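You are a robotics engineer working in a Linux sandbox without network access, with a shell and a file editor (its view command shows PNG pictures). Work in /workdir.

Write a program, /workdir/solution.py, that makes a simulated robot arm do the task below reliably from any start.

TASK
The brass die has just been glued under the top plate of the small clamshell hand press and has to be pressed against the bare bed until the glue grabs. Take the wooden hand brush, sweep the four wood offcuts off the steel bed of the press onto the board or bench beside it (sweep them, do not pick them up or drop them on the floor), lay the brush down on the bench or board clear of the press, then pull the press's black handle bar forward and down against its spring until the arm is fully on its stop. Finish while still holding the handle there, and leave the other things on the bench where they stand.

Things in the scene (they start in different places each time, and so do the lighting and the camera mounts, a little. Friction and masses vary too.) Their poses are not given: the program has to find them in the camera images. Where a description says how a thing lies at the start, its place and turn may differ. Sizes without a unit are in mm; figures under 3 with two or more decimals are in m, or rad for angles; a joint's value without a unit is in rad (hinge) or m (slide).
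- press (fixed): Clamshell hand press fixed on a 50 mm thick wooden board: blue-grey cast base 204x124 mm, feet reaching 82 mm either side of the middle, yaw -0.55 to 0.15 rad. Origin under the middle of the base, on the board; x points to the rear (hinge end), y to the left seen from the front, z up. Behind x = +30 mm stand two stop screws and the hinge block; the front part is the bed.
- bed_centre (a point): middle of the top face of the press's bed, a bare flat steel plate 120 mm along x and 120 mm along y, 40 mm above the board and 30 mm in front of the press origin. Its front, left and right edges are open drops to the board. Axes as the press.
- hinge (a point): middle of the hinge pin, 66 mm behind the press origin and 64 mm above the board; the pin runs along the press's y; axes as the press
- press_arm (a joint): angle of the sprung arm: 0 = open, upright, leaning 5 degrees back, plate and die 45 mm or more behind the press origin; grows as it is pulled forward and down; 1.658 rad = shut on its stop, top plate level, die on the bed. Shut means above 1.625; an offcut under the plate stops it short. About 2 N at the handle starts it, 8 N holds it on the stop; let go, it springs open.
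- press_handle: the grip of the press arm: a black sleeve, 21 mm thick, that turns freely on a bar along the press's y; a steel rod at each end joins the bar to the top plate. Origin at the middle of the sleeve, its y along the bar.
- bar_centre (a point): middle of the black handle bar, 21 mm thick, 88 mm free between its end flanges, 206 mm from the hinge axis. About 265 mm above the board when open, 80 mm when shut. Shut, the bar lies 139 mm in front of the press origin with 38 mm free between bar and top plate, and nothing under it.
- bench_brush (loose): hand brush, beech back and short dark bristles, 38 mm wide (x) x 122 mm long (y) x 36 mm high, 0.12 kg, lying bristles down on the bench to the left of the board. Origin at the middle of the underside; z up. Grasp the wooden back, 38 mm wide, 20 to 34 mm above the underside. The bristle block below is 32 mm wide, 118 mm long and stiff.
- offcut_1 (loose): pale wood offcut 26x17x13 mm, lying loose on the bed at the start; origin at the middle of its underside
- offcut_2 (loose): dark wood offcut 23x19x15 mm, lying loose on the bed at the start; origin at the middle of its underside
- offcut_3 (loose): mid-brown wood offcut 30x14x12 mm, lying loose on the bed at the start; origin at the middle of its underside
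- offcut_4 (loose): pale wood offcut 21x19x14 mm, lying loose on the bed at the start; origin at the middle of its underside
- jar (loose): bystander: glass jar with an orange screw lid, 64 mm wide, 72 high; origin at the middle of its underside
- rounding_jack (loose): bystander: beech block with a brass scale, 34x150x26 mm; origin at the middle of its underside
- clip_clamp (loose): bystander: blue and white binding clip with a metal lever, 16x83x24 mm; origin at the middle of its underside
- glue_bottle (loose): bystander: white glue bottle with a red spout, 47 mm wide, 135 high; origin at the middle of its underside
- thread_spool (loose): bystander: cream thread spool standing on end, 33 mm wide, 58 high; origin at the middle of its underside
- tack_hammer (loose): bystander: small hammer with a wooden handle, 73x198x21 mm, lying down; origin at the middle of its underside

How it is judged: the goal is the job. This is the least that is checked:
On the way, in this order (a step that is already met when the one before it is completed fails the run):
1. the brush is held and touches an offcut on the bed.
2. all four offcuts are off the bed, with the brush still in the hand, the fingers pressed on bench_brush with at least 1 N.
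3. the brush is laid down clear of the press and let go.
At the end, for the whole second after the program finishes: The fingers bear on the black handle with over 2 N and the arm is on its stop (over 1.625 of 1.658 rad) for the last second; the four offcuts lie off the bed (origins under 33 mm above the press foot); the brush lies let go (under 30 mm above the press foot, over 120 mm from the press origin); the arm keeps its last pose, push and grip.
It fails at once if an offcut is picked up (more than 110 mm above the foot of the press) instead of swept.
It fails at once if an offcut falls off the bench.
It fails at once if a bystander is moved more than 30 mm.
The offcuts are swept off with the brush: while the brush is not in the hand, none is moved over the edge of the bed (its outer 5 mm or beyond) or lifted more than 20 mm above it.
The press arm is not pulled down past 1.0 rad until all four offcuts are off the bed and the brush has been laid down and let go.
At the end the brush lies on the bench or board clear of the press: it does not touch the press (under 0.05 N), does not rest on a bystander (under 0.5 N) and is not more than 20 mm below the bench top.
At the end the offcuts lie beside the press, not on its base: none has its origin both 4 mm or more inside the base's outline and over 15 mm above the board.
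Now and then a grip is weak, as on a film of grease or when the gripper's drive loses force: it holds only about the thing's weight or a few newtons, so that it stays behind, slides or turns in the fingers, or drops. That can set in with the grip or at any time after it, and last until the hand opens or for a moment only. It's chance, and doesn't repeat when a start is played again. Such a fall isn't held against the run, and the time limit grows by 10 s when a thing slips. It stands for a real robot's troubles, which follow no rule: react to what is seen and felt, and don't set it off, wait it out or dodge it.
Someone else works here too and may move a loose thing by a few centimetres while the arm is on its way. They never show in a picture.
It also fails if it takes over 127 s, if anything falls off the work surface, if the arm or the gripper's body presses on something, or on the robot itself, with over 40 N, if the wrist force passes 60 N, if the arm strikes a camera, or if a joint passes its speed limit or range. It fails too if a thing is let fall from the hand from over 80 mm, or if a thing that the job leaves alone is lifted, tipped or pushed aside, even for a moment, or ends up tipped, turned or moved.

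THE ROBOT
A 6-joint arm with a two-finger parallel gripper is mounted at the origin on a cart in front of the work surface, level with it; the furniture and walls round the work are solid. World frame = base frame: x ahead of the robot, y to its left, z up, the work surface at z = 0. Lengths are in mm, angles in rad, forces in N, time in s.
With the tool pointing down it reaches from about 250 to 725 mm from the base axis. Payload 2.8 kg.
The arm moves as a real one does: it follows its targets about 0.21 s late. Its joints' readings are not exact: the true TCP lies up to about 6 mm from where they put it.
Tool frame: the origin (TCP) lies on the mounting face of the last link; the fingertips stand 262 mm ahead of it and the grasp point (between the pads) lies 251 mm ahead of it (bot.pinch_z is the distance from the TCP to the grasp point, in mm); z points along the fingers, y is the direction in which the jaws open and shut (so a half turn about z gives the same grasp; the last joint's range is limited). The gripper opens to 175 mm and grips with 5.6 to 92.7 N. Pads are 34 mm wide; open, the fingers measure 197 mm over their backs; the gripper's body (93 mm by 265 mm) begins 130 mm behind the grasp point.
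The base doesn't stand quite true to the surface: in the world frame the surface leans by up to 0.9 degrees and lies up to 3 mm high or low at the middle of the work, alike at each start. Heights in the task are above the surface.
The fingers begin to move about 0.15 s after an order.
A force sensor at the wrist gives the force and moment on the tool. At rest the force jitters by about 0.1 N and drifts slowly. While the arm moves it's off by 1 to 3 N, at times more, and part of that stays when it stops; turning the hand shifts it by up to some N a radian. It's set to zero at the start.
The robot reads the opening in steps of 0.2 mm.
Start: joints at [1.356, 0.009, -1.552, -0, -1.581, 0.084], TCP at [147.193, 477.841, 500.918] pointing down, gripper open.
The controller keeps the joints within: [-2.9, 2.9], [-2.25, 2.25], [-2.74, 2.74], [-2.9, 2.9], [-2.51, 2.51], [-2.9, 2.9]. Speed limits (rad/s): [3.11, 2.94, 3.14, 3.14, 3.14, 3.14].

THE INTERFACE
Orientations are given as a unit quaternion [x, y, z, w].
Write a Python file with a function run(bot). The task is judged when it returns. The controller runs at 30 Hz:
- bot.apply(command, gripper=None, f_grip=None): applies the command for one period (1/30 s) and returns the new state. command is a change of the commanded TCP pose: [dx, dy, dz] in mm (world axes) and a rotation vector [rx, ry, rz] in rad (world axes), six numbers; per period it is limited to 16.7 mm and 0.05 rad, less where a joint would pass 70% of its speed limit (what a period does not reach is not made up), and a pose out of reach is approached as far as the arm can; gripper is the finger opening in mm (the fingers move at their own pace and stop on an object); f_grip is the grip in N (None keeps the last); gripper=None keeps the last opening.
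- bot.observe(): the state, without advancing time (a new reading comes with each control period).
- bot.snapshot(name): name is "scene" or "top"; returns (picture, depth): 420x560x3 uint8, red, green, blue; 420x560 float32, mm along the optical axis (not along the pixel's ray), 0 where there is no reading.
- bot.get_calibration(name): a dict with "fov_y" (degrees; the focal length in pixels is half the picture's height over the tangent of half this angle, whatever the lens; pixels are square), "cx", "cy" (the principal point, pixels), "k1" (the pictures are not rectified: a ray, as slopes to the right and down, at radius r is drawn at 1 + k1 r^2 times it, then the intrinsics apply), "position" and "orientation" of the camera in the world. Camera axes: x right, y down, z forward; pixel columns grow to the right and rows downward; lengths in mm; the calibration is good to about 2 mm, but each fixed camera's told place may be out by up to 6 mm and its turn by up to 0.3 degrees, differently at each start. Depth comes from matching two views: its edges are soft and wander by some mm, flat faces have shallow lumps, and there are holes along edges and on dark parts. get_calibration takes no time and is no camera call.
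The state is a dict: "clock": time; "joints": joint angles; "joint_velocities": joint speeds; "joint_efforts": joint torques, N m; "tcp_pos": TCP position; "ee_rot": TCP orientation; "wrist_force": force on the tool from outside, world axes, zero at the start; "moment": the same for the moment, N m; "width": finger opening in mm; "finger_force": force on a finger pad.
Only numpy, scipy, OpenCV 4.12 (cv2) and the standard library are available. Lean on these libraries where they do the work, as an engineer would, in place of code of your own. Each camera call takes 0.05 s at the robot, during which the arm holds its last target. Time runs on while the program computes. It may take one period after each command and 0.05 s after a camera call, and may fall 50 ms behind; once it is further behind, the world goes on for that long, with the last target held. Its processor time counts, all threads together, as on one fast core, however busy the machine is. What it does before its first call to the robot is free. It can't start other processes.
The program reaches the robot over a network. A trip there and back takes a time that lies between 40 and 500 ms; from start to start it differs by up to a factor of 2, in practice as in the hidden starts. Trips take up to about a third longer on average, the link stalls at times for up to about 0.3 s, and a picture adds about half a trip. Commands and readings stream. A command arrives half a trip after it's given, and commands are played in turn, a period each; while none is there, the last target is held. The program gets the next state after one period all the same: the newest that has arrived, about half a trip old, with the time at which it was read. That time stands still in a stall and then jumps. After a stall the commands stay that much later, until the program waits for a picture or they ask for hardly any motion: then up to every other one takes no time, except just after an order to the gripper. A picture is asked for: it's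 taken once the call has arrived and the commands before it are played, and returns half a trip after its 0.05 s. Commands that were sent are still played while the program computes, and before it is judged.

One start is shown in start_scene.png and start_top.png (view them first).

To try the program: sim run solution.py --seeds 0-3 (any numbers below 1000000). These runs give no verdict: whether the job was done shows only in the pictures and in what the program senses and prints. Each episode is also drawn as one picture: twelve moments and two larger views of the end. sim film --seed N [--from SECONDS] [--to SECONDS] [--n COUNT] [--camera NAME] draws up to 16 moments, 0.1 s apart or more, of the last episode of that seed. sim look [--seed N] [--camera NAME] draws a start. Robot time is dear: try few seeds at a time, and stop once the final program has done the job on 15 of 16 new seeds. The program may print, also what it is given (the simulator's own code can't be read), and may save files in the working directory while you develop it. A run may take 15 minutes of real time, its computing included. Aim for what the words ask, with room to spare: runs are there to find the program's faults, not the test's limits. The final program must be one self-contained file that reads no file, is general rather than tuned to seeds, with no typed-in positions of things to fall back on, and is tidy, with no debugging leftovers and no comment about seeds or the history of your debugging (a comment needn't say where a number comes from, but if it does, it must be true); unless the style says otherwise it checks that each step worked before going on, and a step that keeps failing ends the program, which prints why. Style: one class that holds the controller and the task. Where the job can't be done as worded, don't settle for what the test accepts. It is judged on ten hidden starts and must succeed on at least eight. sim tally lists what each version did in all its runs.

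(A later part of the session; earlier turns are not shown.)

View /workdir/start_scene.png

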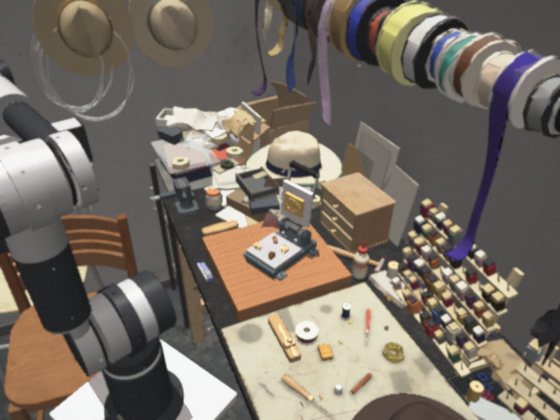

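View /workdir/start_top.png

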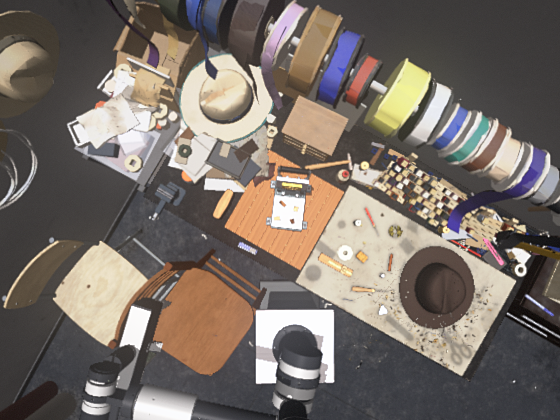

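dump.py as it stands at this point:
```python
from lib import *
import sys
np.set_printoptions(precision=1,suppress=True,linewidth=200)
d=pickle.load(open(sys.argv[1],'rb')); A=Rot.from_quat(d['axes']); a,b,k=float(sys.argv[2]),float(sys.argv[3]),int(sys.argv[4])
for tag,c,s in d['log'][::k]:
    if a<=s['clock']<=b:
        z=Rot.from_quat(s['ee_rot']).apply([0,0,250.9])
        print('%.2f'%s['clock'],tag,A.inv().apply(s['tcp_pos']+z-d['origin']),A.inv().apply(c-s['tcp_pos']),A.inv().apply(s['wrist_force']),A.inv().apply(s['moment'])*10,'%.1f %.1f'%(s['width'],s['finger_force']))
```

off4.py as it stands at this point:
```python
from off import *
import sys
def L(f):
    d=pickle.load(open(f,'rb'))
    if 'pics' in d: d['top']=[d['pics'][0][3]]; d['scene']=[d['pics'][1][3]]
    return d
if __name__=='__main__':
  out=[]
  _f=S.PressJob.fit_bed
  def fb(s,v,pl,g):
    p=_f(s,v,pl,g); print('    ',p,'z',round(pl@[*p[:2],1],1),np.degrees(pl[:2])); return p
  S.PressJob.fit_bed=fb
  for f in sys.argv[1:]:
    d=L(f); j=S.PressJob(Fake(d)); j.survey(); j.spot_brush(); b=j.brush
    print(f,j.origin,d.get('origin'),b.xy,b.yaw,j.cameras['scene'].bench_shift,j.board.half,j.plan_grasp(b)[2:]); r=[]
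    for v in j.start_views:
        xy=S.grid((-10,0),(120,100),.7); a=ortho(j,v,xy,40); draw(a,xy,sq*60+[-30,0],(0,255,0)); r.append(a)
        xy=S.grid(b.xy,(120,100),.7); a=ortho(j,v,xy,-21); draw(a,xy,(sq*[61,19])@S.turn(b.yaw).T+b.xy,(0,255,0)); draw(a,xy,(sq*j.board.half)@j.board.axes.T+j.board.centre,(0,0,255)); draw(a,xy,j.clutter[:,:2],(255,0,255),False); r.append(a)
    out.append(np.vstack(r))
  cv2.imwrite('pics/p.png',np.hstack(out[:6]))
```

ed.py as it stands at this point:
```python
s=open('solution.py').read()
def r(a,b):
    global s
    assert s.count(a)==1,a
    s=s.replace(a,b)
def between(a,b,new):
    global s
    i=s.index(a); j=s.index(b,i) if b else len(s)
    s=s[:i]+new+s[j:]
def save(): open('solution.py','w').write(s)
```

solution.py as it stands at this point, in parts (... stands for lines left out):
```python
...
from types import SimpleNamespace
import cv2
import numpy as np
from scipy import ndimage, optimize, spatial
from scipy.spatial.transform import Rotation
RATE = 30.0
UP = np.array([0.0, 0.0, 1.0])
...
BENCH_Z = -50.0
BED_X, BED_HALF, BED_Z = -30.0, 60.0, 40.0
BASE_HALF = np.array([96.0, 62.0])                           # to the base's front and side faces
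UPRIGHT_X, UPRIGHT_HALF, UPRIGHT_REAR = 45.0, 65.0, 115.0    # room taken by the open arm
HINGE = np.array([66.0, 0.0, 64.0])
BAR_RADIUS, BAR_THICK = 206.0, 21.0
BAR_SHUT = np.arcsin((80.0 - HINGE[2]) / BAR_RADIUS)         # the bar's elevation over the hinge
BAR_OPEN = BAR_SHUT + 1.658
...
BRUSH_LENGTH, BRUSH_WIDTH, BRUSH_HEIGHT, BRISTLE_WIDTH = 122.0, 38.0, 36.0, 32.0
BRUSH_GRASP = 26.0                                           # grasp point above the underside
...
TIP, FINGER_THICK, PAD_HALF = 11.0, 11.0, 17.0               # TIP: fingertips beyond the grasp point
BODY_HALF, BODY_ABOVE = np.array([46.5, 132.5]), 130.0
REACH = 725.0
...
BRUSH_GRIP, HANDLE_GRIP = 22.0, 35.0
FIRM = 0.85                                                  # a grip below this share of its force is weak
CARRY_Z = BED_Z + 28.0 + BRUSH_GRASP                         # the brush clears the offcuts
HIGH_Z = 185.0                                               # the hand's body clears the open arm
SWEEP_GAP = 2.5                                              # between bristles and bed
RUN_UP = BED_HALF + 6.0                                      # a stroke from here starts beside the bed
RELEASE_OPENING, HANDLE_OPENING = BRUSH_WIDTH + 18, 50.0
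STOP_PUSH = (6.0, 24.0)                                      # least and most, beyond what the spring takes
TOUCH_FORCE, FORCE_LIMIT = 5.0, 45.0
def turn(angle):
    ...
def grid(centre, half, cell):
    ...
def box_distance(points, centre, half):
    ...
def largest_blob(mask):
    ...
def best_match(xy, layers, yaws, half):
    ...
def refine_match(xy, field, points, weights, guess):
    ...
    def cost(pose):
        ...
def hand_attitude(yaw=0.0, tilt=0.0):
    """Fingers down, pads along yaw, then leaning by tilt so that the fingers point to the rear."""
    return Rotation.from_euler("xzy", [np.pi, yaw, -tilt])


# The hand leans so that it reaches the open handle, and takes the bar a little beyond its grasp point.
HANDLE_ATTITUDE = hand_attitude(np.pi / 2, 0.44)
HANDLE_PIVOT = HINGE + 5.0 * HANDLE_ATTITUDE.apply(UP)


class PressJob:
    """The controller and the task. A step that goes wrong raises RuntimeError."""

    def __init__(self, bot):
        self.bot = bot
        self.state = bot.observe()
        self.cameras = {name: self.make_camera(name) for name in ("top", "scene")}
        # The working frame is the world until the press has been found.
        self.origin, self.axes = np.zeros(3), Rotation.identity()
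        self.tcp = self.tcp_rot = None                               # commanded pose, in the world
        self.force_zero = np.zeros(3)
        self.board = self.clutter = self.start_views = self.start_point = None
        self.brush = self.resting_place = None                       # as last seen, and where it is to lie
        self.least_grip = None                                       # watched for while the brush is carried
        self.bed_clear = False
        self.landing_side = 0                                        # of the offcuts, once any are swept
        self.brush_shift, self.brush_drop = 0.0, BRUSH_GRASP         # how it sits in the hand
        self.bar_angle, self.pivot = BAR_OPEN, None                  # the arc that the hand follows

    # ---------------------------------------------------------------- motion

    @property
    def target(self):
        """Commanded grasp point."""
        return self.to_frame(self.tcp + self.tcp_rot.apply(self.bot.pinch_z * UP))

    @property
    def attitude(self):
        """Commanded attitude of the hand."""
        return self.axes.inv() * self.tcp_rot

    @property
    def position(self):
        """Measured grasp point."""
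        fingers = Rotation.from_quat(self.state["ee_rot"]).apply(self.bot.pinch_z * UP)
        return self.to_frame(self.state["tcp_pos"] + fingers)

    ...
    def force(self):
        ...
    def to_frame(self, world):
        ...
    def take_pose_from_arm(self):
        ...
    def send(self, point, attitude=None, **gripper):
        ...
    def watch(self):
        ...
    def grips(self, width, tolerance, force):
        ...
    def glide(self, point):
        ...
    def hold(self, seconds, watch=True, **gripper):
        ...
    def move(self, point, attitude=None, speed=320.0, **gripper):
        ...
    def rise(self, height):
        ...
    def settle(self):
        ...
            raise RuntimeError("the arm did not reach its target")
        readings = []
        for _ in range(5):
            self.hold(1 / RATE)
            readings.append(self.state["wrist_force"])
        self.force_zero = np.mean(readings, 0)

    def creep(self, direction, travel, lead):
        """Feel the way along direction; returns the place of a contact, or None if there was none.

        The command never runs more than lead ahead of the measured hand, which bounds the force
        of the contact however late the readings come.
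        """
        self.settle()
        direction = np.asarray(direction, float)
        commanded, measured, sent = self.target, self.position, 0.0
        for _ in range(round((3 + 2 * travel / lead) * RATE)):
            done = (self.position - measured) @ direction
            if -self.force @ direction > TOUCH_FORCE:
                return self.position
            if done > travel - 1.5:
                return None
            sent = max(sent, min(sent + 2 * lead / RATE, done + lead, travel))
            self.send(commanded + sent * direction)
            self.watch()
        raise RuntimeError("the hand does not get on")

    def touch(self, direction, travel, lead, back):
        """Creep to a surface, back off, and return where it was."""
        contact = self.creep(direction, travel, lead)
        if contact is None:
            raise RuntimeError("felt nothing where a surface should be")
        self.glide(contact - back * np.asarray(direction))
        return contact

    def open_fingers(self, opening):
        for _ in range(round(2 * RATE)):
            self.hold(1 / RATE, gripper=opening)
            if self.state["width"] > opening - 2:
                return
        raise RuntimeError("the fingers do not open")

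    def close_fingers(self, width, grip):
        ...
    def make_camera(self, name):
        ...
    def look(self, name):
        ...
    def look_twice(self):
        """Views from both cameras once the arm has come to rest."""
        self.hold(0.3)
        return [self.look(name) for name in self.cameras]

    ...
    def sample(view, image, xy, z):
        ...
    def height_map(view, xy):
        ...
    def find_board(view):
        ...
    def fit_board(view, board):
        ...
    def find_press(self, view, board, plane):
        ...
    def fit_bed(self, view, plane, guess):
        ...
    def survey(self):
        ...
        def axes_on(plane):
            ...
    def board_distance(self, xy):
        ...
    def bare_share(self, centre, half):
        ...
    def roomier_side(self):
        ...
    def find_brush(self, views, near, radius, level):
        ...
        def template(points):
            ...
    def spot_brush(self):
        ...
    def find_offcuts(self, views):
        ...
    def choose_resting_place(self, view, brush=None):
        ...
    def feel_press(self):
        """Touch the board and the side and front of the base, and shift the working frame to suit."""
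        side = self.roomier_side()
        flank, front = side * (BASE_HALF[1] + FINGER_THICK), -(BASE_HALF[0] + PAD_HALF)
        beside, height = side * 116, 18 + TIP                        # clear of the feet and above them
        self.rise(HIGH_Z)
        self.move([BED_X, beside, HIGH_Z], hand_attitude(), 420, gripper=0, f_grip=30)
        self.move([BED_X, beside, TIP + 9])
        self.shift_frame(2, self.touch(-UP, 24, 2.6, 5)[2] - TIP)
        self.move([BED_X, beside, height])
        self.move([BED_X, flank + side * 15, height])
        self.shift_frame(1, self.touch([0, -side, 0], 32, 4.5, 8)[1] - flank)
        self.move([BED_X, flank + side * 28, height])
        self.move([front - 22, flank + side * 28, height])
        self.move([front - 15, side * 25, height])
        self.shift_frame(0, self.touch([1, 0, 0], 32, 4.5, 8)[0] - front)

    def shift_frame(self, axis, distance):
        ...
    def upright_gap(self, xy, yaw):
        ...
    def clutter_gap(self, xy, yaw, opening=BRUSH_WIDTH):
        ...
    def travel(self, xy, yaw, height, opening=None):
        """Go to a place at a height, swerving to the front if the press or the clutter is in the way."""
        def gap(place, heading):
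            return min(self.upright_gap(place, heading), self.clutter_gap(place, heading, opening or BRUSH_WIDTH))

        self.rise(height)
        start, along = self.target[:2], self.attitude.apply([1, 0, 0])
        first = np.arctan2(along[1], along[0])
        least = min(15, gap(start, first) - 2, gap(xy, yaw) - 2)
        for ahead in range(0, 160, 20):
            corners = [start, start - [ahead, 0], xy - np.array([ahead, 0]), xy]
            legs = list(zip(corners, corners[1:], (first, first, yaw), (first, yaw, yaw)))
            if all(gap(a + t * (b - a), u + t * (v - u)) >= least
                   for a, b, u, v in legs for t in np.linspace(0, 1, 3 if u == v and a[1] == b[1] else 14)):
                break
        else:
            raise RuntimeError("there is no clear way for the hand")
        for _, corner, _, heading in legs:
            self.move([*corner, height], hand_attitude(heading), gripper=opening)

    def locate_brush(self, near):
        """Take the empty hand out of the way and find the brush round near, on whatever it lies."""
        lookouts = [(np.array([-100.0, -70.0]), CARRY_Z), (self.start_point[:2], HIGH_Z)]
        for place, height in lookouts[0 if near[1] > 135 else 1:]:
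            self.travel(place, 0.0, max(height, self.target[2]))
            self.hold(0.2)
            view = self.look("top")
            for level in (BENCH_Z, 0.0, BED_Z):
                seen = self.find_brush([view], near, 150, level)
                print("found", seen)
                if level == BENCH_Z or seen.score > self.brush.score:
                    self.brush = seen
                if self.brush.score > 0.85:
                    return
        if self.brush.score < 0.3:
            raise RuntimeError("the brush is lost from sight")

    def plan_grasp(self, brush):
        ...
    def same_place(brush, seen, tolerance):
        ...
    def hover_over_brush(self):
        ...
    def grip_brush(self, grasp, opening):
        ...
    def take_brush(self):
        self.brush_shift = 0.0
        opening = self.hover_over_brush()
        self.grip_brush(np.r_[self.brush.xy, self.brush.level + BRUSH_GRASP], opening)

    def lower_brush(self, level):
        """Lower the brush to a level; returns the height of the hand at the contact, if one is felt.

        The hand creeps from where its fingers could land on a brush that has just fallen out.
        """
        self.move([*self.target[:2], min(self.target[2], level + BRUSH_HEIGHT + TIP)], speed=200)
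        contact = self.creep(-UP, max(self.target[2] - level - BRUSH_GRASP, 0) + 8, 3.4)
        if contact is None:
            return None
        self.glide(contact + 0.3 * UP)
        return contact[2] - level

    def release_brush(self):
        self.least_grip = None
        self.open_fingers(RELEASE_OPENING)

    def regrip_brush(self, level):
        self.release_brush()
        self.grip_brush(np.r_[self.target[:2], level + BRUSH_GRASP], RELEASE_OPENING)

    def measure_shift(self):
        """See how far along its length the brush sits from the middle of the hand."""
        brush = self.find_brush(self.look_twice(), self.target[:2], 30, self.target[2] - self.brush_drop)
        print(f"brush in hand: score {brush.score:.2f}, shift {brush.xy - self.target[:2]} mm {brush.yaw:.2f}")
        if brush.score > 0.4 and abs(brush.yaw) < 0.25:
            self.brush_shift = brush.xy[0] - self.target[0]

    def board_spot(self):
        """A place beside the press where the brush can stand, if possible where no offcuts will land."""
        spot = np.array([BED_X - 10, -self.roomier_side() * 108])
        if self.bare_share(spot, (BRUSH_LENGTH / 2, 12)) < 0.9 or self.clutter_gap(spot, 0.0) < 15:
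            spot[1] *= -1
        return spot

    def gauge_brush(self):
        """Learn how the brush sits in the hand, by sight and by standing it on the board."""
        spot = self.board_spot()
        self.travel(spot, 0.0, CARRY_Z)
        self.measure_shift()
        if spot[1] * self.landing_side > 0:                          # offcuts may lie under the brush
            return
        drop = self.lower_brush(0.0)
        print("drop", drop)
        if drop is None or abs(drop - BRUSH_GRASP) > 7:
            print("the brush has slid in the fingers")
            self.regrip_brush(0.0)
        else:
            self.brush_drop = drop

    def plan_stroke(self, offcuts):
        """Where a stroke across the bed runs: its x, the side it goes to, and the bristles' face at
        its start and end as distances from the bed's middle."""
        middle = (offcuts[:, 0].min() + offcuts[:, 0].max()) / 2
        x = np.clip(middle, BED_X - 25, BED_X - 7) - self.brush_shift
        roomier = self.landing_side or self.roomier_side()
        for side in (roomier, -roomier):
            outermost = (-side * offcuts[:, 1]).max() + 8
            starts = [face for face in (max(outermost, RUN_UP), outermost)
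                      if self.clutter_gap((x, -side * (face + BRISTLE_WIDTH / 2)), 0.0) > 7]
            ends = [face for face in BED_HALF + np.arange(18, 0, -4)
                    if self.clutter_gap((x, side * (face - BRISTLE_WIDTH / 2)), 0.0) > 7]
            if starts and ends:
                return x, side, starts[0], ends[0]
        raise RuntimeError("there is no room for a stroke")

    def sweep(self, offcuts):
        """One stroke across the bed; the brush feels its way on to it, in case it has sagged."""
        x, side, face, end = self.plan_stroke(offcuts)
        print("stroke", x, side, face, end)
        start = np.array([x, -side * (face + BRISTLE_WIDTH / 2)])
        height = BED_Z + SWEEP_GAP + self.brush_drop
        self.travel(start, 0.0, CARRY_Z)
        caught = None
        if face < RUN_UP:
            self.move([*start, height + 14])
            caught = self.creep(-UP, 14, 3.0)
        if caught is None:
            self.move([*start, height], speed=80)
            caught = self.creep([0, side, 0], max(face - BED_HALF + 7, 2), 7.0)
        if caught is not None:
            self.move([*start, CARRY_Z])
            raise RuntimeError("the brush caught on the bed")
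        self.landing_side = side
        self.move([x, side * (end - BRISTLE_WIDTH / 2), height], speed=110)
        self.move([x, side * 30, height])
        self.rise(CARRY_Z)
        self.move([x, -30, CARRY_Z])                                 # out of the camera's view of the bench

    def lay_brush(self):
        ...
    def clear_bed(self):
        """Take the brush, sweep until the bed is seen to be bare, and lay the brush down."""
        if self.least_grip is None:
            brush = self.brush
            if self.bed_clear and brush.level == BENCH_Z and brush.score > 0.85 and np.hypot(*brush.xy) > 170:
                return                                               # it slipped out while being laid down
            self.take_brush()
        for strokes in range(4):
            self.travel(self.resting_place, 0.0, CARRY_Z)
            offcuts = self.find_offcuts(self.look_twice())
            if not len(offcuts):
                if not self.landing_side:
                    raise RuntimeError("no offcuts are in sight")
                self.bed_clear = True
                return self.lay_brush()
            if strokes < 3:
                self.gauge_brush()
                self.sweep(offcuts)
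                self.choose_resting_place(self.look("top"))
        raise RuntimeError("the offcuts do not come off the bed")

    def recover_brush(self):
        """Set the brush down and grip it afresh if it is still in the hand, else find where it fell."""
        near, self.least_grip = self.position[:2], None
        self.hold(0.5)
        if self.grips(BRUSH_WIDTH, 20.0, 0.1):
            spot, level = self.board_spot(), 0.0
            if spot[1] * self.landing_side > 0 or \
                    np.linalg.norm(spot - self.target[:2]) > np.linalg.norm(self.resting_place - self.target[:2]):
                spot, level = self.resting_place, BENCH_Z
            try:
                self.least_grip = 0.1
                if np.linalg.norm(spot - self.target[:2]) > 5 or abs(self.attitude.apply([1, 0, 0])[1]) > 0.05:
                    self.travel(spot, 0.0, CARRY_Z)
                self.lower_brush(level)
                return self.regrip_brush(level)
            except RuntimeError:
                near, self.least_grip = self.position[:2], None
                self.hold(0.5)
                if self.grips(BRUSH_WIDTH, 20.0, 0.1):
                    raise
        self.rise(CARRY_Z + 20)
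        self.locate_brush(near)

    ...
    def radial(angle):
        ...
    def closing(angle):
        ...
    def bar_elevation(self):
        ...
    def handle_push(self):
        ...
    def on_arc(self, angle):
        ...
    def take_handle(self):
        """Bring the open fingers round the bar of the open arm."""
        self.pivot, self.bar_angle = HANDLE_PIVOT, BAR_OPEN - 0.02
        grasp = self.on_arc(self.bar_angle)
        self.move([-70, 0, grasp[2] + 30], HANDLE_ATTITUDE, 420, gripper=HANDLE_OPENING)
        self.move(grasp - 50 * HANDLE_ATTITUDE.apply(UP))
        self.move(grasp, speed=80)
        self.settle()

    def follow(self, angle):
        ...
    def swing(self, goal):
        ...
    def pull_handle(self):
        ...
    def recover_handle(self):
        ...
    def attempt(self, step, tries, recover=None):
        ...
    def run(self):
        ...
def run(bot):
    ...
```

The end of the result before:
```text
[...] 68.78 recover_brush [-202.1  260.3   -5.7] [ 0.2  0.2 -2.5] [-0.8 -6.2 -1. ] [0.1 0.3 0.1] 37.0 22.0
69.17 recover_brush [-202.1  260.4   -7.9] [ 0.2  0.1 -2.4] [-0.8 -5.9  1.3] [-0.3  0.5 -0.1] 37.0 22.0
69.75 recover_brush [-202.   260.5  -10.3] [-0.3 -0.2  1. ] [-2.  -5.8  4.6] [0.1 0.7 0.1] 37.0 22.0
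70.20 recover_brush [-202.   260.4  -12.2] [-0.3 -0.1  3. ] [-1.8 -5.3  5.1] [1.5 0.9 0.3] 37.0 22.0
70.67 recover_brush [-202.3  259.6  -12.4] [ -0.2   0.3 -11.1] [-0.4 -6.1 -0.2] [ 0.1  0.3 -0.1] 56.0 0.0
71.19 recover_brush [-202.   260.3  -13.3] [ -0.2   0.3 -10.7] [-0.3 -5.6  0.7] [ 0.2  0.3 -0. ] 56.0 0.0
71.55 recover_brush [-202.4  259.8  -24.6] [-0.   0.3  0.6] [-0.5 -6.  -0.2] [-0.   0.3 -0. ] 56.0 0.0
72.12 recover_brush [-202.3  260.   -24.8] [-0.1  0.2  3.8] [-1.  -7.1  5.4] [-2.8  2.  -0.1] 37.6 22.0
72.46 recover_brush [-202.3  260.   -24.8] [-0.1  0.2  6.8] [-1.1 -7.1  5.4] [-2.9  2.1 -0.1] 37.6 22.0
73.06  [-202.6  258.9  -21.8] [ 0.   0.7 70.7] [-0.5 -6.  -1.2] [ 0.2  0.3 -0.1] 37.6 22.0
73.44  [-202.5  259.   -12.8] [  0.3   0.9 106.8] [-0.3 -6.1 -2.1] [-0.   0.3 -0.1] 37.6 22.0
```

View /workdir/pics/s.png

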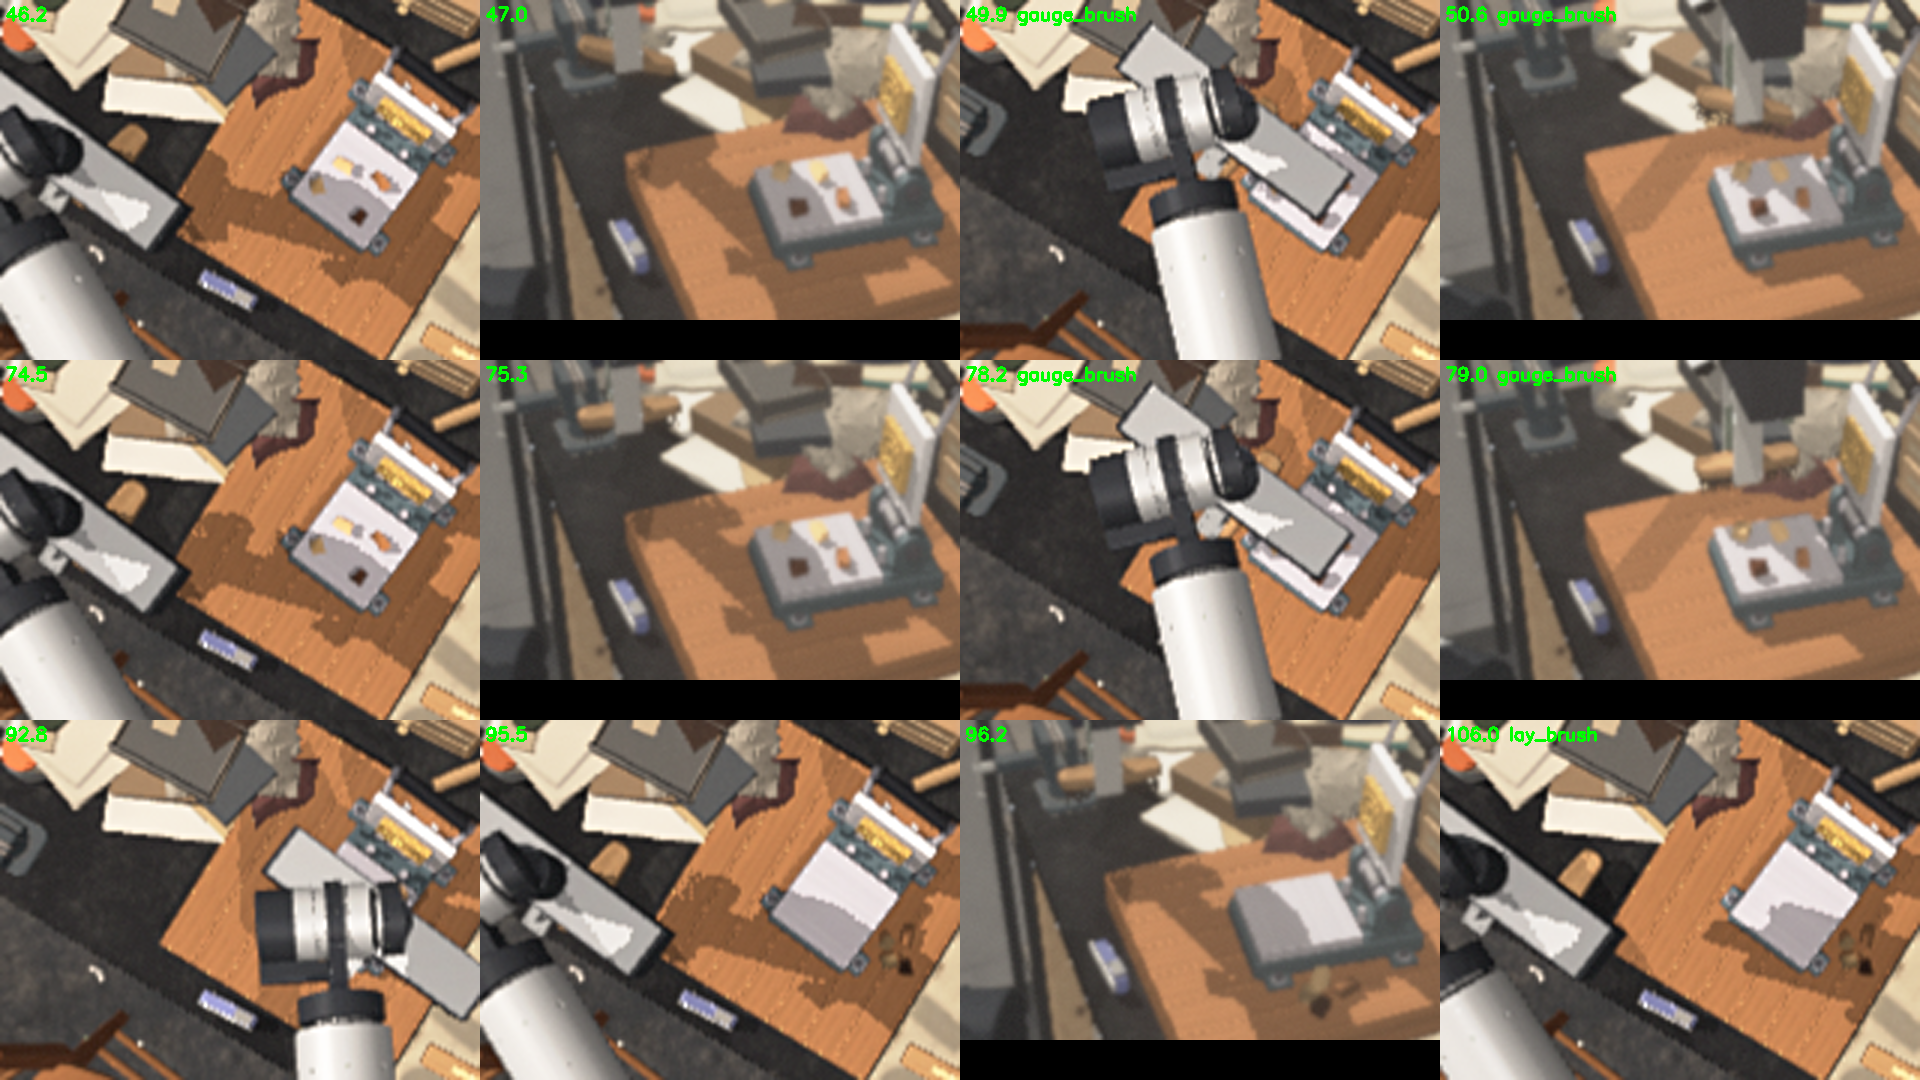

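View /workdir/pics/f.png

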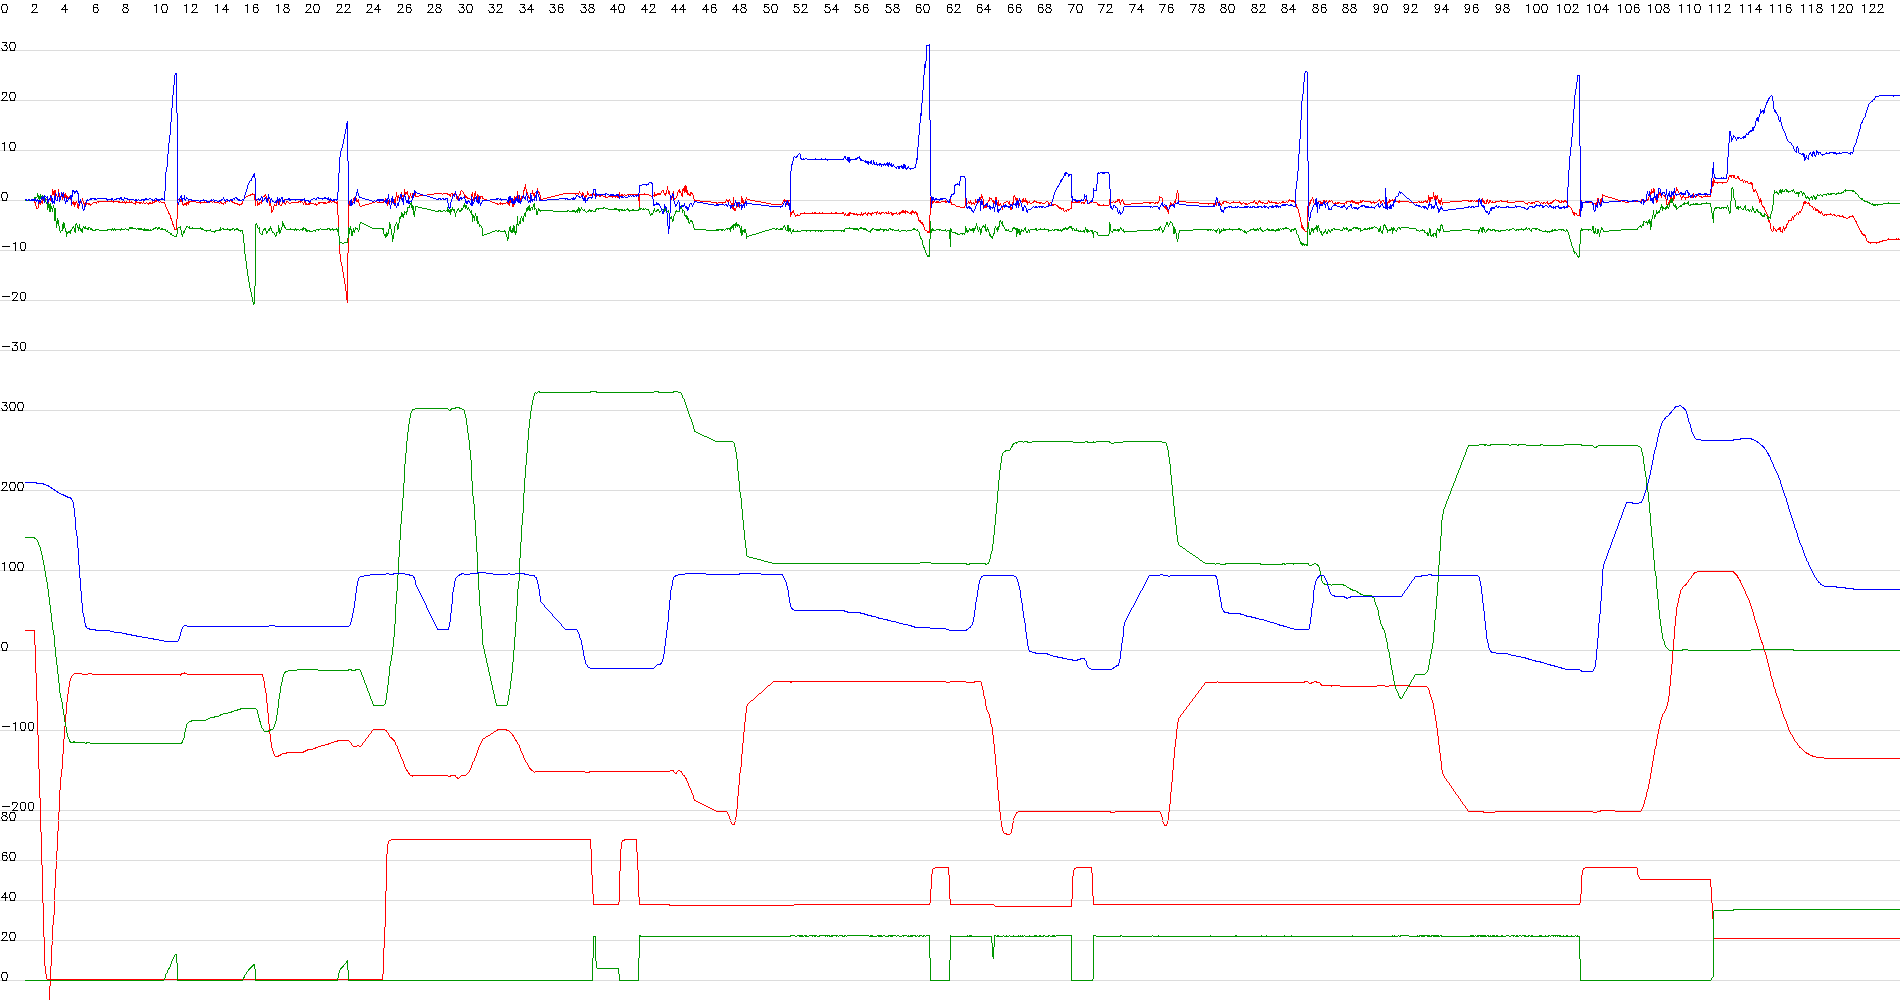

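```bash
cd /workdir; python3 dump.py data/run_36699.pkl 42.6 44.2 2; cat > v7.py <<'E'
from off4 import *
d=L('data/run_36699.pkl'); P=d['pics']; f=Fake(d); j=S.PressJob(f); j.survey()
k=[i for i,p in enumerate(P) if p[2]=='locate_brush'][-1]; d['top']=[P[k][3]]; v=j.look('top')
b=j.find_brush([v],np.array([-150,320.]),50,-50); print(b,j.clutter_gap(b.xy,b.yaw))
xy=S.grid(b.xy,120,.35); a=ortho(j,v,xy,-21); draw(a,xy,(sq*[61,19])@S.turn(b.yaw).T+b.xy,(0,255,0)); draw(a,xy,j.clutter[:,:2],(255,0,255),False)
im=P[k+2][3][0] if P[k+2][0]=='scene' else P[k+1][3][0]
cv2.imwrite('pics/p.png',np.hstack([a,cv2.resize(im[160:260,170:270,::-1],(len(a),len(a)),interpolation=cv2.INTER_CUBIC)]))
E
python3 v7.py
```

View /workdir/pics/p.png

```text
42.71 take_brush [-152.   321.7  -23.4] [-0.   0.1  5.4] [ 0.7 -2.8  3.4] [-1.6  2.7  0.3] 37.9 22.0
42.77 take_brush [-152.   321.7  -23.4] [-0.   0.1  5.4] [ 0.8 -2.9  3.3] [-1.7  2.8  0.4] 37.9 22.0
42.81  [-152.   321.7  -23.4] [-0.   0.1  6. ] [ 0.8 -2.7  2.4] [-1.2  2.8  0.3] 37.9 22.0
42.85  [-152.   321.8  -23.3] [-0.   0.1 10.5] [ 1.  -2.5 -1. ] [0.1 2.9 0.3] 37.9 22.0
42.92  [-151.9  322.6  -22.2] [-0.1 -0.2 17.8] [ 0.8 -1.7 -1.1] [1.  2.7 0.5] 37.9 22.0
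42.98  [-151.7  322.9  -20.5] [-0.1 -0.3 27.3] [ 0.9 -2.3 -0.9] [0.7 2.6 0.5] 37.9 22.0
43.06  [-151.7  322.8  -18.9] [-0.2 -0.3 39. ] [ 1.  -2.1 -0.5] [0.6 2.6 0.7] 37.9 22.0
43.12  [-151.7  322.7  -18.2] [-0.2 -0.2 52.5] [ 1.3 -2.  -0.9] [0.6 2.7 0.5] 37.9 22.0
43.19  [-151.7  322.5  -17.9] [-0.1 -0.1 66.8] [ 1.3 -1.9 -0.8] [0.7 2.7 0.3] 37.9 22.0
43.24  [-151.8  322.4  -17.8] [-0.1 -0.1 80.5] [ 1.2 -2.4 -0.8] [0.6 2.8 0.5] 37.9 22.0
43.31  [-151.8  322.2  -17.7] [-0.1 -0.  92.8] [ 1.3 -2.3 -1.2] [0.6 2.6 0.5] 37.9 22.0
43.38  [-151.9  321.9  -17. ] [ -0.1   0.1 102. ] [ 1.7 -2.2 -1.7] [0.7 2.6 0.6] 37.9 22.0
43.49  [-152.1  321.4  -10.8] [ -0.1   0.2 102.4] [ 1.8 -2.  -2.8] [0.4 2.8 0.3] 37.9 22.0
43.56  [-151.9  321.6   -3.4] [-0.2  0.1 97.4] [ 1.1 -2.3 -1.8] [0.3 2.8 0.4] 37.9 22.0
43.60  [-151.7  321.9    2. ] [ 1.7 -0.8 92.2] [ 1.1 -1.2 -0.9] [0.9 2.6 0.4] 37.9 22.0
43.67  [-151.5  322.1   11.5] [ 6.5 -2.9 83.2] [ 0.9 -2.1 -1.4] [0.8 2.7 0.5] 37.9 22.0
43.73  [-151.4  322.1   22.5] [12.5 -5.4 72.6] [ 1.3 -2.3 -1.6] [0.5 2.7 0.3] 37.9 22.0
43.83  [-151.5  321.9   40.9] [18.2 -7.7 54.3] [ 1.4 -2.1 -6.6] [-1.1  5.7  0.7] 37.6 22.0
43.90  [-151.3  321.6   53.6] [21.8 -9.1 41.7] [ 1.6 -3.1 -5.6] [-3.7  5.6  0.1] 37.6 22.0
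43.97  [-151.   321.7   65.9] [22.  -9.4 29.3] [ 0.4 -3.4  0.1] [-1.4  3.7  0.4] 37.4 22.0
44.03  [-150.7  322.2   77.1] [ 21.1 -10.3  18.2] [ 0.  -3.3  0.6] [-3.9  4.4  0. ] 37.4 22.0
44.10  [-150.5  322.4   85.2] [ 19.7 -11.9  10.1] [ 1.  -4.4  1.2] [-4.4  4.  -0.1] 37.4 22.0
44.17  [-151.4  322.7   89.6] [ 18.1 -14.3   5.5] [ 1.4 -3.7  0.5] [-3.   3.1  0.1] 37.4 22.0
44.19  [-152.2  322.9   90.6] [ 15.9 -17.2   4.5] [ 0.8 -3.3  0. ] [-2.   3.5  0.2] 37.4 22.0
44.19  [-152.2  322.9   90.6] [ 13.1 -20.6   4.5] [ 0.8 -3.3  0. ] [-2.   3.5  0.2] 37.4 22.0
namespace(xy=array([-152.07,  321.81]), yaw=np.float64(1.1825081061365967), level=-50, score=np.float64(0.9797507788161994)) -9.077824086679534
```

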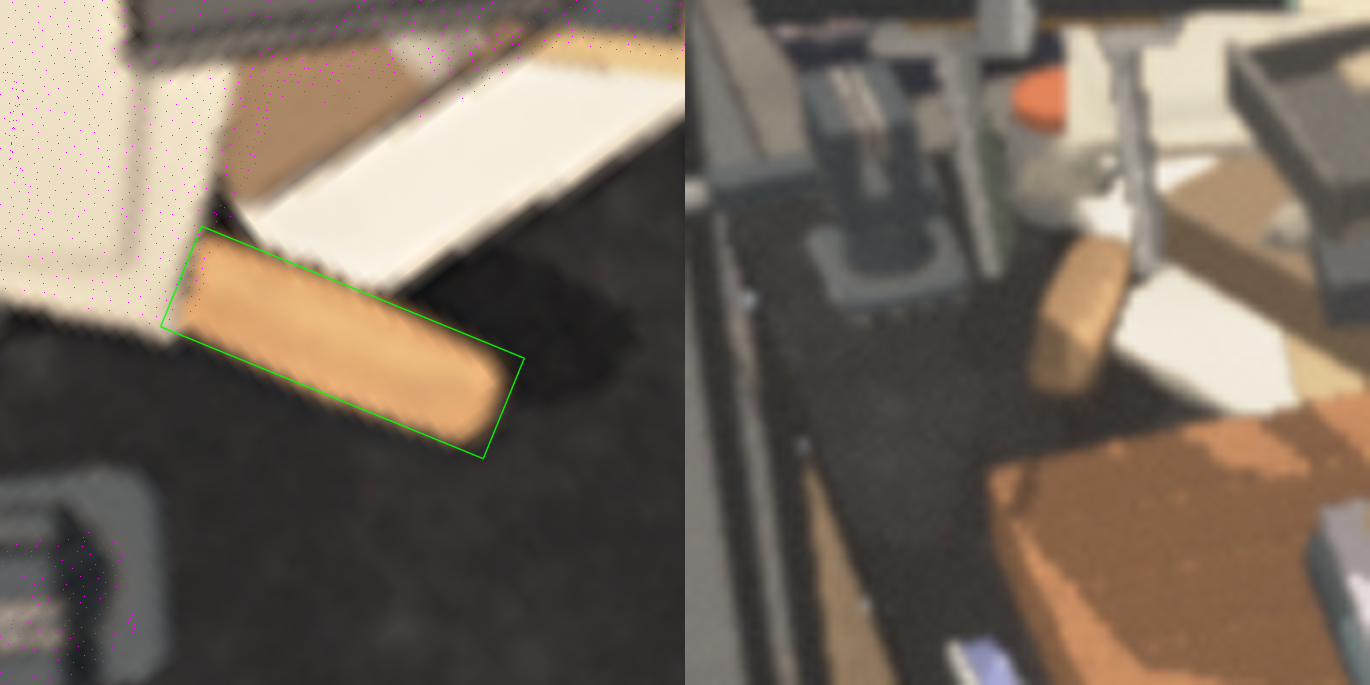

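```bash
cd /workdir; python3 - <<'E'
from ed import *
between("    def creep(","    def open_fingers",'''    def creep(self, direction, travel, lead, force=TOUCH_FORCE):
        """Feel the way along direction; returns the place of a contact, or None if there was none.

        The command never runs more than lead ahead of the measured hand, which bounds the force
        of the contact however late the readings come.
        """
        start, direction, sent = self.target, np.asarray(direction, float), 0.0
        for _ in range(round((4 + 2 * travel / lead) * RATE)):
            done = (self.position - start) @ direction
            if -self.force @ direction > force:
                return self.position
            if done > travel - 1:
                return None
            sent = max(sent, min(sent + 2 * lead / RATE, done + lead, travel + 1))
            self.send(start + sent * direction)
            self.watch()
        raise RuntimeError("the hand does not get on")

    def touch(self, direction, travel, lead, back):
        """Creep to a surface, back off, and return where it was."""
        self.settle()
        contact = self.creep(direction, travel, lead)
        if contact is None:
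            raise RuntimeError("felt nothing where a surface should be")
        self.glide(contact - back * np.asarray(direction))
        return contact

''')
r("self.touch(-UP, 24, 2.6, 5)","self.touch(-UP, 24, 3.1, 5)")
r("""        \"\"\"Views from both cameras once the arm has come to rest.\"\"\"
        self.hold(0.3)
        return [self.look(name) for name in self.cameras]
""","""        \"\"\"Views from both cameras, with the arm at rest in free air; the force is zeroed meanwhile.\"\"\"
        self.hold(0.3)
        views = [self.look(name) for name in self.cameras]
        self.hold(1 / RATE)
        self.force_zero = np.array(self.state["wrist_force"], float)
        return views
""")
between("        for ahead in range(0, 160, 20):","    def locate_brush(",'''        routes = [[start, xy]]
        routes += [[start, (start + xy) / 2 - [ahead, 0], xy] for ahead in range(20, 120, 20)]
        routes += [[start, start - [ahead, 0], xy - [ahead, 0], xy] for ahead in range(20, 160, 20)]
        for route in routes:
            headings = [first, first, yaw, yaw] if len(route) == 4 else np.linspace(first, yaw, len(route))
            poses = np.c_[route, headings]
            samples = np.linspace(poses[:-1], poses[1:], 30 // (len(route) - 1)).reshape(-1, 3)
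            if all(gap(pose[:2], pose[2]) >= least for pose in samples):
                for x, y, heading in poses[1:]:
                    self.move([x, y, height], hand_attitude(heading), gripper=opening)
                return
        raise RuntimeError("there is no clear way for the hand")

''')
r("""        self.grip_brush(np.r_[self.brush.xy, self.brush.level + BRUSH_GRASP], opening)
""","""        self.grip_brush(np.r_[self.brush.xy, self.brush.level + BRUSH_GRASP], opening)
        self.draw_brush_clear()

    def draw_brush_clear(self):
        \"\"\"Draw the brush out from under overhanging clutter, as far as it takes to lift it freely.\"\"\"
        here, yaw = self.target[:2], self.heading
        outline = grid((0, 0), (BRUSH_LENGTH / 2, BRUSH_WIDTH / 2 + FINGER_THICK), 10) @ turn(yaw).T

        def merit(place):
            fixtures = np.minimum(box_distance(place + outline, 0, BASE_HALF),
                                  self.board_distance(place + outline) if self.brush.level < 0 else np.inf)
            if fixtures.min() < 8 and np.any(place != here):
                return -np.inf
            return min(self.clutter_gap(place, yaw), 16) - 0.1 * np.linalg.norm(place - here)

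        place = max(grid(here, 40, 10).reshape(-1, 2), key=merit)
        print("draw", place - here, self.clutter_gap(here, yaw))
        self.move([*place, self.target[2]], speed=80)
""")
r("""    @property
    def position(self):""","""    @property
    def heading(self):
        \"\"\"Commanded yaw of the pads.\"\"\"
        along = self.attitude.apply([1, 0, 0])
        return np.arctan2(along[1], along[0])

    @property
    def position(self):""")
r("""        start, along = self.target[:2], self.attitude.apply([1, 0, 0])
        first = np.arctan2(along[1], along[0])
""","""        start, first = self.target[:2], self.heading
""")
r("abs(self.attitude.apply([1, 0, 0])[1]) > 0.05","abs(self.heading) > 0.05")
r("""        The hand creeps from where its fingers could land on a brush that has just fallen out.
""","""        The hand creeps from where its fingers could land on a brush that has just fallen out,
        and presses hard enough to level a brush that has turned in them.
""")
r("+ 8, 3.4)","+ 8, 4.0, 13.0)")
between("    def measure_shift(","    def board_spot(",'''    def measure_shift(self):
        """See that the brush is level, and how far along its length it sits from the middle of the hand."""
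        brush = self.find_brush(self.look_twice(), self.target[:2], 30, self.target[2] - self.brush_drop)
        print(f"brush in hand: score {brush.score:.2f}, shift {brush.xy - self.target[:2]} mm {brush.yaw:.2f}")
        if brush.score > 0.4 and abs(brush.yaw) < 0.25:
            self.brush_shift = brush.xy[0] - self.target[0]

''')
r('"""See that the brush is level, and how far along its length it sits from the middle of the hand."""','"""See how far along its length the brush sits from the middle of the hand."""')
between("        self.measure_shift()\n        if spot[1]","    def plan_stroke(",'''        if spot[1] * self.landing_side <= 0:                         # no offcuts lie there
            drop = self.lower_brush(0.0)
            print("drop", drop)
            if drop is None or abs(drop - BRUSH_GRASP) > 7:
                print("the brush has slid in the fingers")
                self.regrip_brush(0.0)
            else:
                self.brush_drop = drop
            self.rise(CARRY_Z)
        self.measure_shift()

''')
r("""            caught = self.creep(-UP, 14, 3.0)""","""            self.settle()
            caught = self.creep(-UP, 14, 3.5)""")
r("""            caught = self.creep([0, side, 0]""","""            self.settle()
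            caught = self.creep([0, side, 0]""")
r("        self.landing_side = side\n","        self.landing_side, self.offcuts = side, None\n")
between("            self.take_brush()\n        for strokes","    def recover_brush(",'''            self.offcuts = None
            self.take_brush()
        for _ in range(4):
            if self.offcuts is None:
                self.travel(self.resting_place, 0.0, CARRY_Z)
                offcuts = self.find_offcuts(self.look_twice())
                if not len(offcuts):
                    if not self.landing_side:
                        raise RuntimeError("no offcuts are in sight")
                    self.bed_clear = True
                    return self.lay_brush()
                self.offcuts = offcuts
            self.gauge_brush()
            self.sweep(self.offcuts)
            self.choose_resting_place(self.look("top"))
        raise RuntimeError("the offcuts do not come off the bed")

''')
r("        self.bed_clear = False\n","        self.offcuts, self.bed_clear = None, False                   # None: the bed needs a fresh look\n")
r("""                self.lower_brush(level)
                return self.regrip_brush(level)""","""                self.lower_brush(level)
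                if not self.bed_clear:
                    return self.regrip_brush(level)
                self.release_brush()""")
save()
E
cat solution.py harness.txt > dev.py; sim run dev.py --seeds 23,1,2,5
```

```text
seed 23: ran (98.26 s, 0.88 s of it while the program computed)
  peaks (forces smoothed over 0.04 s; joint_speed as a share of its limit): {'wrist_N': 27.66, 'joint_speed': 0.43}; upsets: ['bench_brush was moved 27 mm at 25.8 s']
  printed:
      1.7 resting clearance 26.832815
     11.3 touch moves the press by -4.2 mm along z
     16.3 touch moves the press by +0.5 mm along y
     22.3 touch moves the press by +0.7 mm along x
     24.4 found namespace(xy=array([-157.61,  301.14]), yaw=np.float64(1.182878851398688), level=-50.0, score=np.float64(0.9922239502332815))
     24.4 plan [0. 0.] 1.182878851398688 70.0 -0.1
     28.7 same 19.16867650827996 2.858955786398658 0.04703477501604958 0.967238689547582
     28.7 the brush seems to have moved
     32.2 found namespace(xy=array([-152.48,  321.75]), yaw=np.float64(1.180416087758665), level=-50.0, score=np.float64(0.9766355140186916))
     32.2 same 21.01900704317315 3.0431961222826187 -0.00246276364002318 0.9766355140186916
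     32.2 plan [0. 0.] 1.180416087758665 70.0 -0.1
     36.6 same 2.2907376766190177 0.41320768676401076 0.042217839634996146 0.967391304347826
     39.2 draw [-20. -20.] -8.875163993106689
     51.6 drop 29.635121504631982
     54.0 brush in hand: score 0.68, shift [ 8.81 -5.33] mm 0.12
     54.0 stroke -45.80831309634318 -1 66.0 78.0
     61.4 resting clearance 25.298222
     71.5 lay 28.711858447084406 29.635121504631982
     75.5 laid namespace(xy=array([-191.07,  264.42]), yaw=np.float64(-0.030288279455511713), level=-50.0, score=np.float64(0.9984301412872841))
     93.7 the arm is on its stop, held with 19 N 7.871110850468117 1.426035139488592 [ 0.55 -0.05  0.64] [-3.06 -4.56 19.28]
    ['survey 0', 'feel_press 2', 'locate_brush 22', 'take_brush 24', 'locate_brush 29', 'gauge_brush 44', 'sweep 54', 'lay_brush 65', 'take_handle 75', 'pull_handle 80']
     95.1 END [-3.06 -4.56 19.28] 20.592 35.00052809715271
    data/run_36699.pkl
seed 1: ran (84.33 s, 0.82 s of it while the program computed)
  peaks (forces smoothed over 0.04 s; joint_speed as a share of its limit): {'wrist_N': 27.82, 'joint_speed': 0.52}
  printed:
      1.6 resting clearance 23.323807
      9.7 touch moves the press by +0.2 mm along z
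     13.5 touch moves the press by -6.9 mm along y
     18.8 touch moves the press by -0.9 mm along x
     20.9 found namespace(xy=array([-18.09, 300.78]), yaw=np.float64(-0.8653597718773902), level=-50.0, score=np.float64(0.9984423676012462))
     20.9 plan [0. 0.] -0.8653597718773902 70.0 0.0
     25.1 same 5.22091618622937 5.625770991311853 0.17348459430308338 0.9237947122861586
     27.6 draw [0. 0.] 44.17590473791523
     38.1 drop 28.767618566265195
     40.5 brush in hand: score 0.63, shift [ 2.19 -3.9 ] mm -0.04
     40.5 stroke -42.18837377546321 -1 66.0 78.0
     47.8 resting clearance 23.323807
     58.0 lay 26.871609578781793 28.767618566265195
     61.6 laid namespace(xy=array([-39.89, 329.2 ]), yaw=np.float64(0.04649948106360613), level=-50.0, score=np.float64(1.0))
     79.8 the arm is on its stop, held with 20 N 7.683174248240356 1.8604315996665424 [ 0.49  1.15 -0.09] [-9.55  0.32 20.56]
    ['survey 0', 'feel_press 2', 'locate_brush 19', 'take_brush 21', 'gauge_brush 31', 'sweep 40', 'lay_brush 51', 'take_handle 62', 'pull_handle 66']
     81.3 END [-9.55  0.32 20.56] 20.592 34.99977171421051
    data/run_34689.pkl
seed 2: ran (92.11 s, 0.79 s of it while the program computed)
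  peaks (forces smoothed over 0.04 s; joint_speed as a share of its limit): {'wrist_N': 28.16, 'joint_speed': 0.43}; upsets: ['bench_brush was moved 19 mm at 23.5 s']
  printed:
      1.5 resting clearance 24.0
     10.4 touch moves the press by -5.2 mm along z
     13.9 touch moves the press by -6.5 mm along y
     19.8 touch moves the press by +2.8 mm along x
     21.8 found namespace(xy=array([-270.73,  215.02]), yaw=np.float64(-1.3725454810274176), level=-50.0, score=np.float64(0.9984447900466563))
     21.8 plan [0. 0.] 1.7690471725623755 70.0 0.0
     25.8 same 7.116006657723034 17.850701470909485 -0.004705141854090655 0.9984375
     25.8 the brush seems to have moved
     29.4 found namespace(xy=array([-253.07,  217.33]), yaw=np.float64(-1.3595791650910338), level=-50.0, score=np.float64(0.9906687402799378))
     29.4 same 1.2097736388529094 17.771164076880133 0.012966315936383754 0.9906687402799378
     29.4 plan [0. 0.] 1.7820134884987593 70.0 0.0
     33.7 same 6.080075739138619 1.0851081808233978 -0.04915181944515412 0.995334370139969
     36.1 draw [0. 0.] 80.53431325019268
     47.8 drop 28.63470920412875
     49.9 brush in hand: score 0.69, shift [ 0.67 -5.16] mm -0.03
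     49.9 stroke -37.67009378034713 -1 66.0 78.0
     57.5 resting clearance 21.540659
     66.6 lay 27.076054138104727 28.63470920412875
     69.9 laid namespace(xy=array([-226.96,  204.63]), yaw=np.float64(0.030770845559379367), level=-50.0, score=np.float64(0.9969040247678018))
     87.8 the arm is on its stop, held with 17 N 7.376645063278767 0.3908001473205349 [ 0.53 -0.15  0.71] [-5.48 -1.05 17.69]
    ['survey 0', 'feel_press 1', 'locate_brush 20', 'take_brush 22', 'locate_brush 26', 'gauge_brush 40', 'sweep 50', 'lay_brush 61', 'take_handle 70', 'pull_handle 75']
     89.4 END [-5.48 -1.05 17.69] 20.592 35.00898063182831
    data/run_36779.pkl
seed 5: stopped at 137.01 s: out of time (137.01 s, 0.85 s of it while the program computed)
  peaks (forces smoothed over 0.04 s; joint_speed as a share of its limit): {'wrist_N': 31.55, 'joint_speed': 0.35}
  printed:
      1.7 resting clearance 24.0
     10.1 touch moves the press by -2.3 mm along z
     14.5 touch moves the press by -1.6 mm along y
     19.0 touch moves the press by -8.2 mm along x
     21.1 found namespace(xy=array([-90.16, 253.19]), yaw=np.float64(-0.29257374066150454), level=-50.0, score=np.float64(0.9859375))
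     21.1 plan [0. 0.] -0.29257374066150454 70.0 0.0
     24.8 same 6.562249163956028 6.00941861471538 0.19493320702910655 0.8890625
     24.8 the brush seems to have moved
     27.9 found namespace(xy=array([-90.15, 253.18]), yaw=np.float64(-0.2832544140637756), level=-50.0, score=np.float64(0.9937694704049845))
     27.9 same 0.014944071155940614 0.004125975259730231 0.009319326597728939 0.9937694704049845
     27.9 plan [0. 0.] -0.2832544140637756 70.0 0.0
     32.5 draw [0. 0.] 75.97936888670391
     41.1 drop 33.351230163271794
     41.1 the brush has slid in the fingers
     46.1 brush in hand: score 0.66, shift [14.85 -3.21] mm 0.03
     46.1 stroke -51.8493065267785 -1 66.0 78.0
     53.3 resting clearance 21.540659
     63.6 drop 26.90013816642578
     66.0 brush in hand: score 0.66, shift [18.5  -1.94] mm 0.03
     66.0 stroke -55.49944917452159 -1 66.0 78.0
     73.1 resting clearance 26.832815
     83.6 drop 26.8938109882069
     85.8 brush in hand: score 0.66, shift [20.76 -2.19] mm 0.01
     85.8 stroke -57.761284026851015 -1 66.0 78.0
     93.0 resting clearance 24.0
    103.4 drop 26.89728217657339
    105.6 brush in hand: score 0.66, shift [17.12 -1.98] mm 0.02
    105.6 stroke -54.12106339686746 -1 66.0 78.0
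    112.9 resting clearance 25.612497
    112.9 clear_bed: the offcuts do not come off the bed
    132.9 lay 26.210440018803332 26.0
    136.4 laid namespace(xy=array([-89.21, 244.31]), yaw=np.float64(0.03669743748844834), level=-50.0, score=np.float64(0.9968798751950078))
    ['survey 0', 'feel_press 2', 'locate_brush 19', 'take_brush 21', 'locate_brush 25', 'gauge_brush 35', 'sweep 46', 'gauge_brush 56', 'sweep 66', 'gauge_brush 76', 'sweep 86', 'gauge_brush 96', 'sweep 106', 'recover_brush 113', 'lay_brush 126', 'take_handle 136']
    data/run_35614.pkl
seed 1 drawn, picture: /workdir/pics/film_29_1.png
seed 2 drawn, picture: /workdir/pics/film_29_2.png
seed 5 drawn, picture: /workdir/pics/film_29_5.png
seed 23 drawn, picture: /workdir/pics/film_29_23.png
4 run
```

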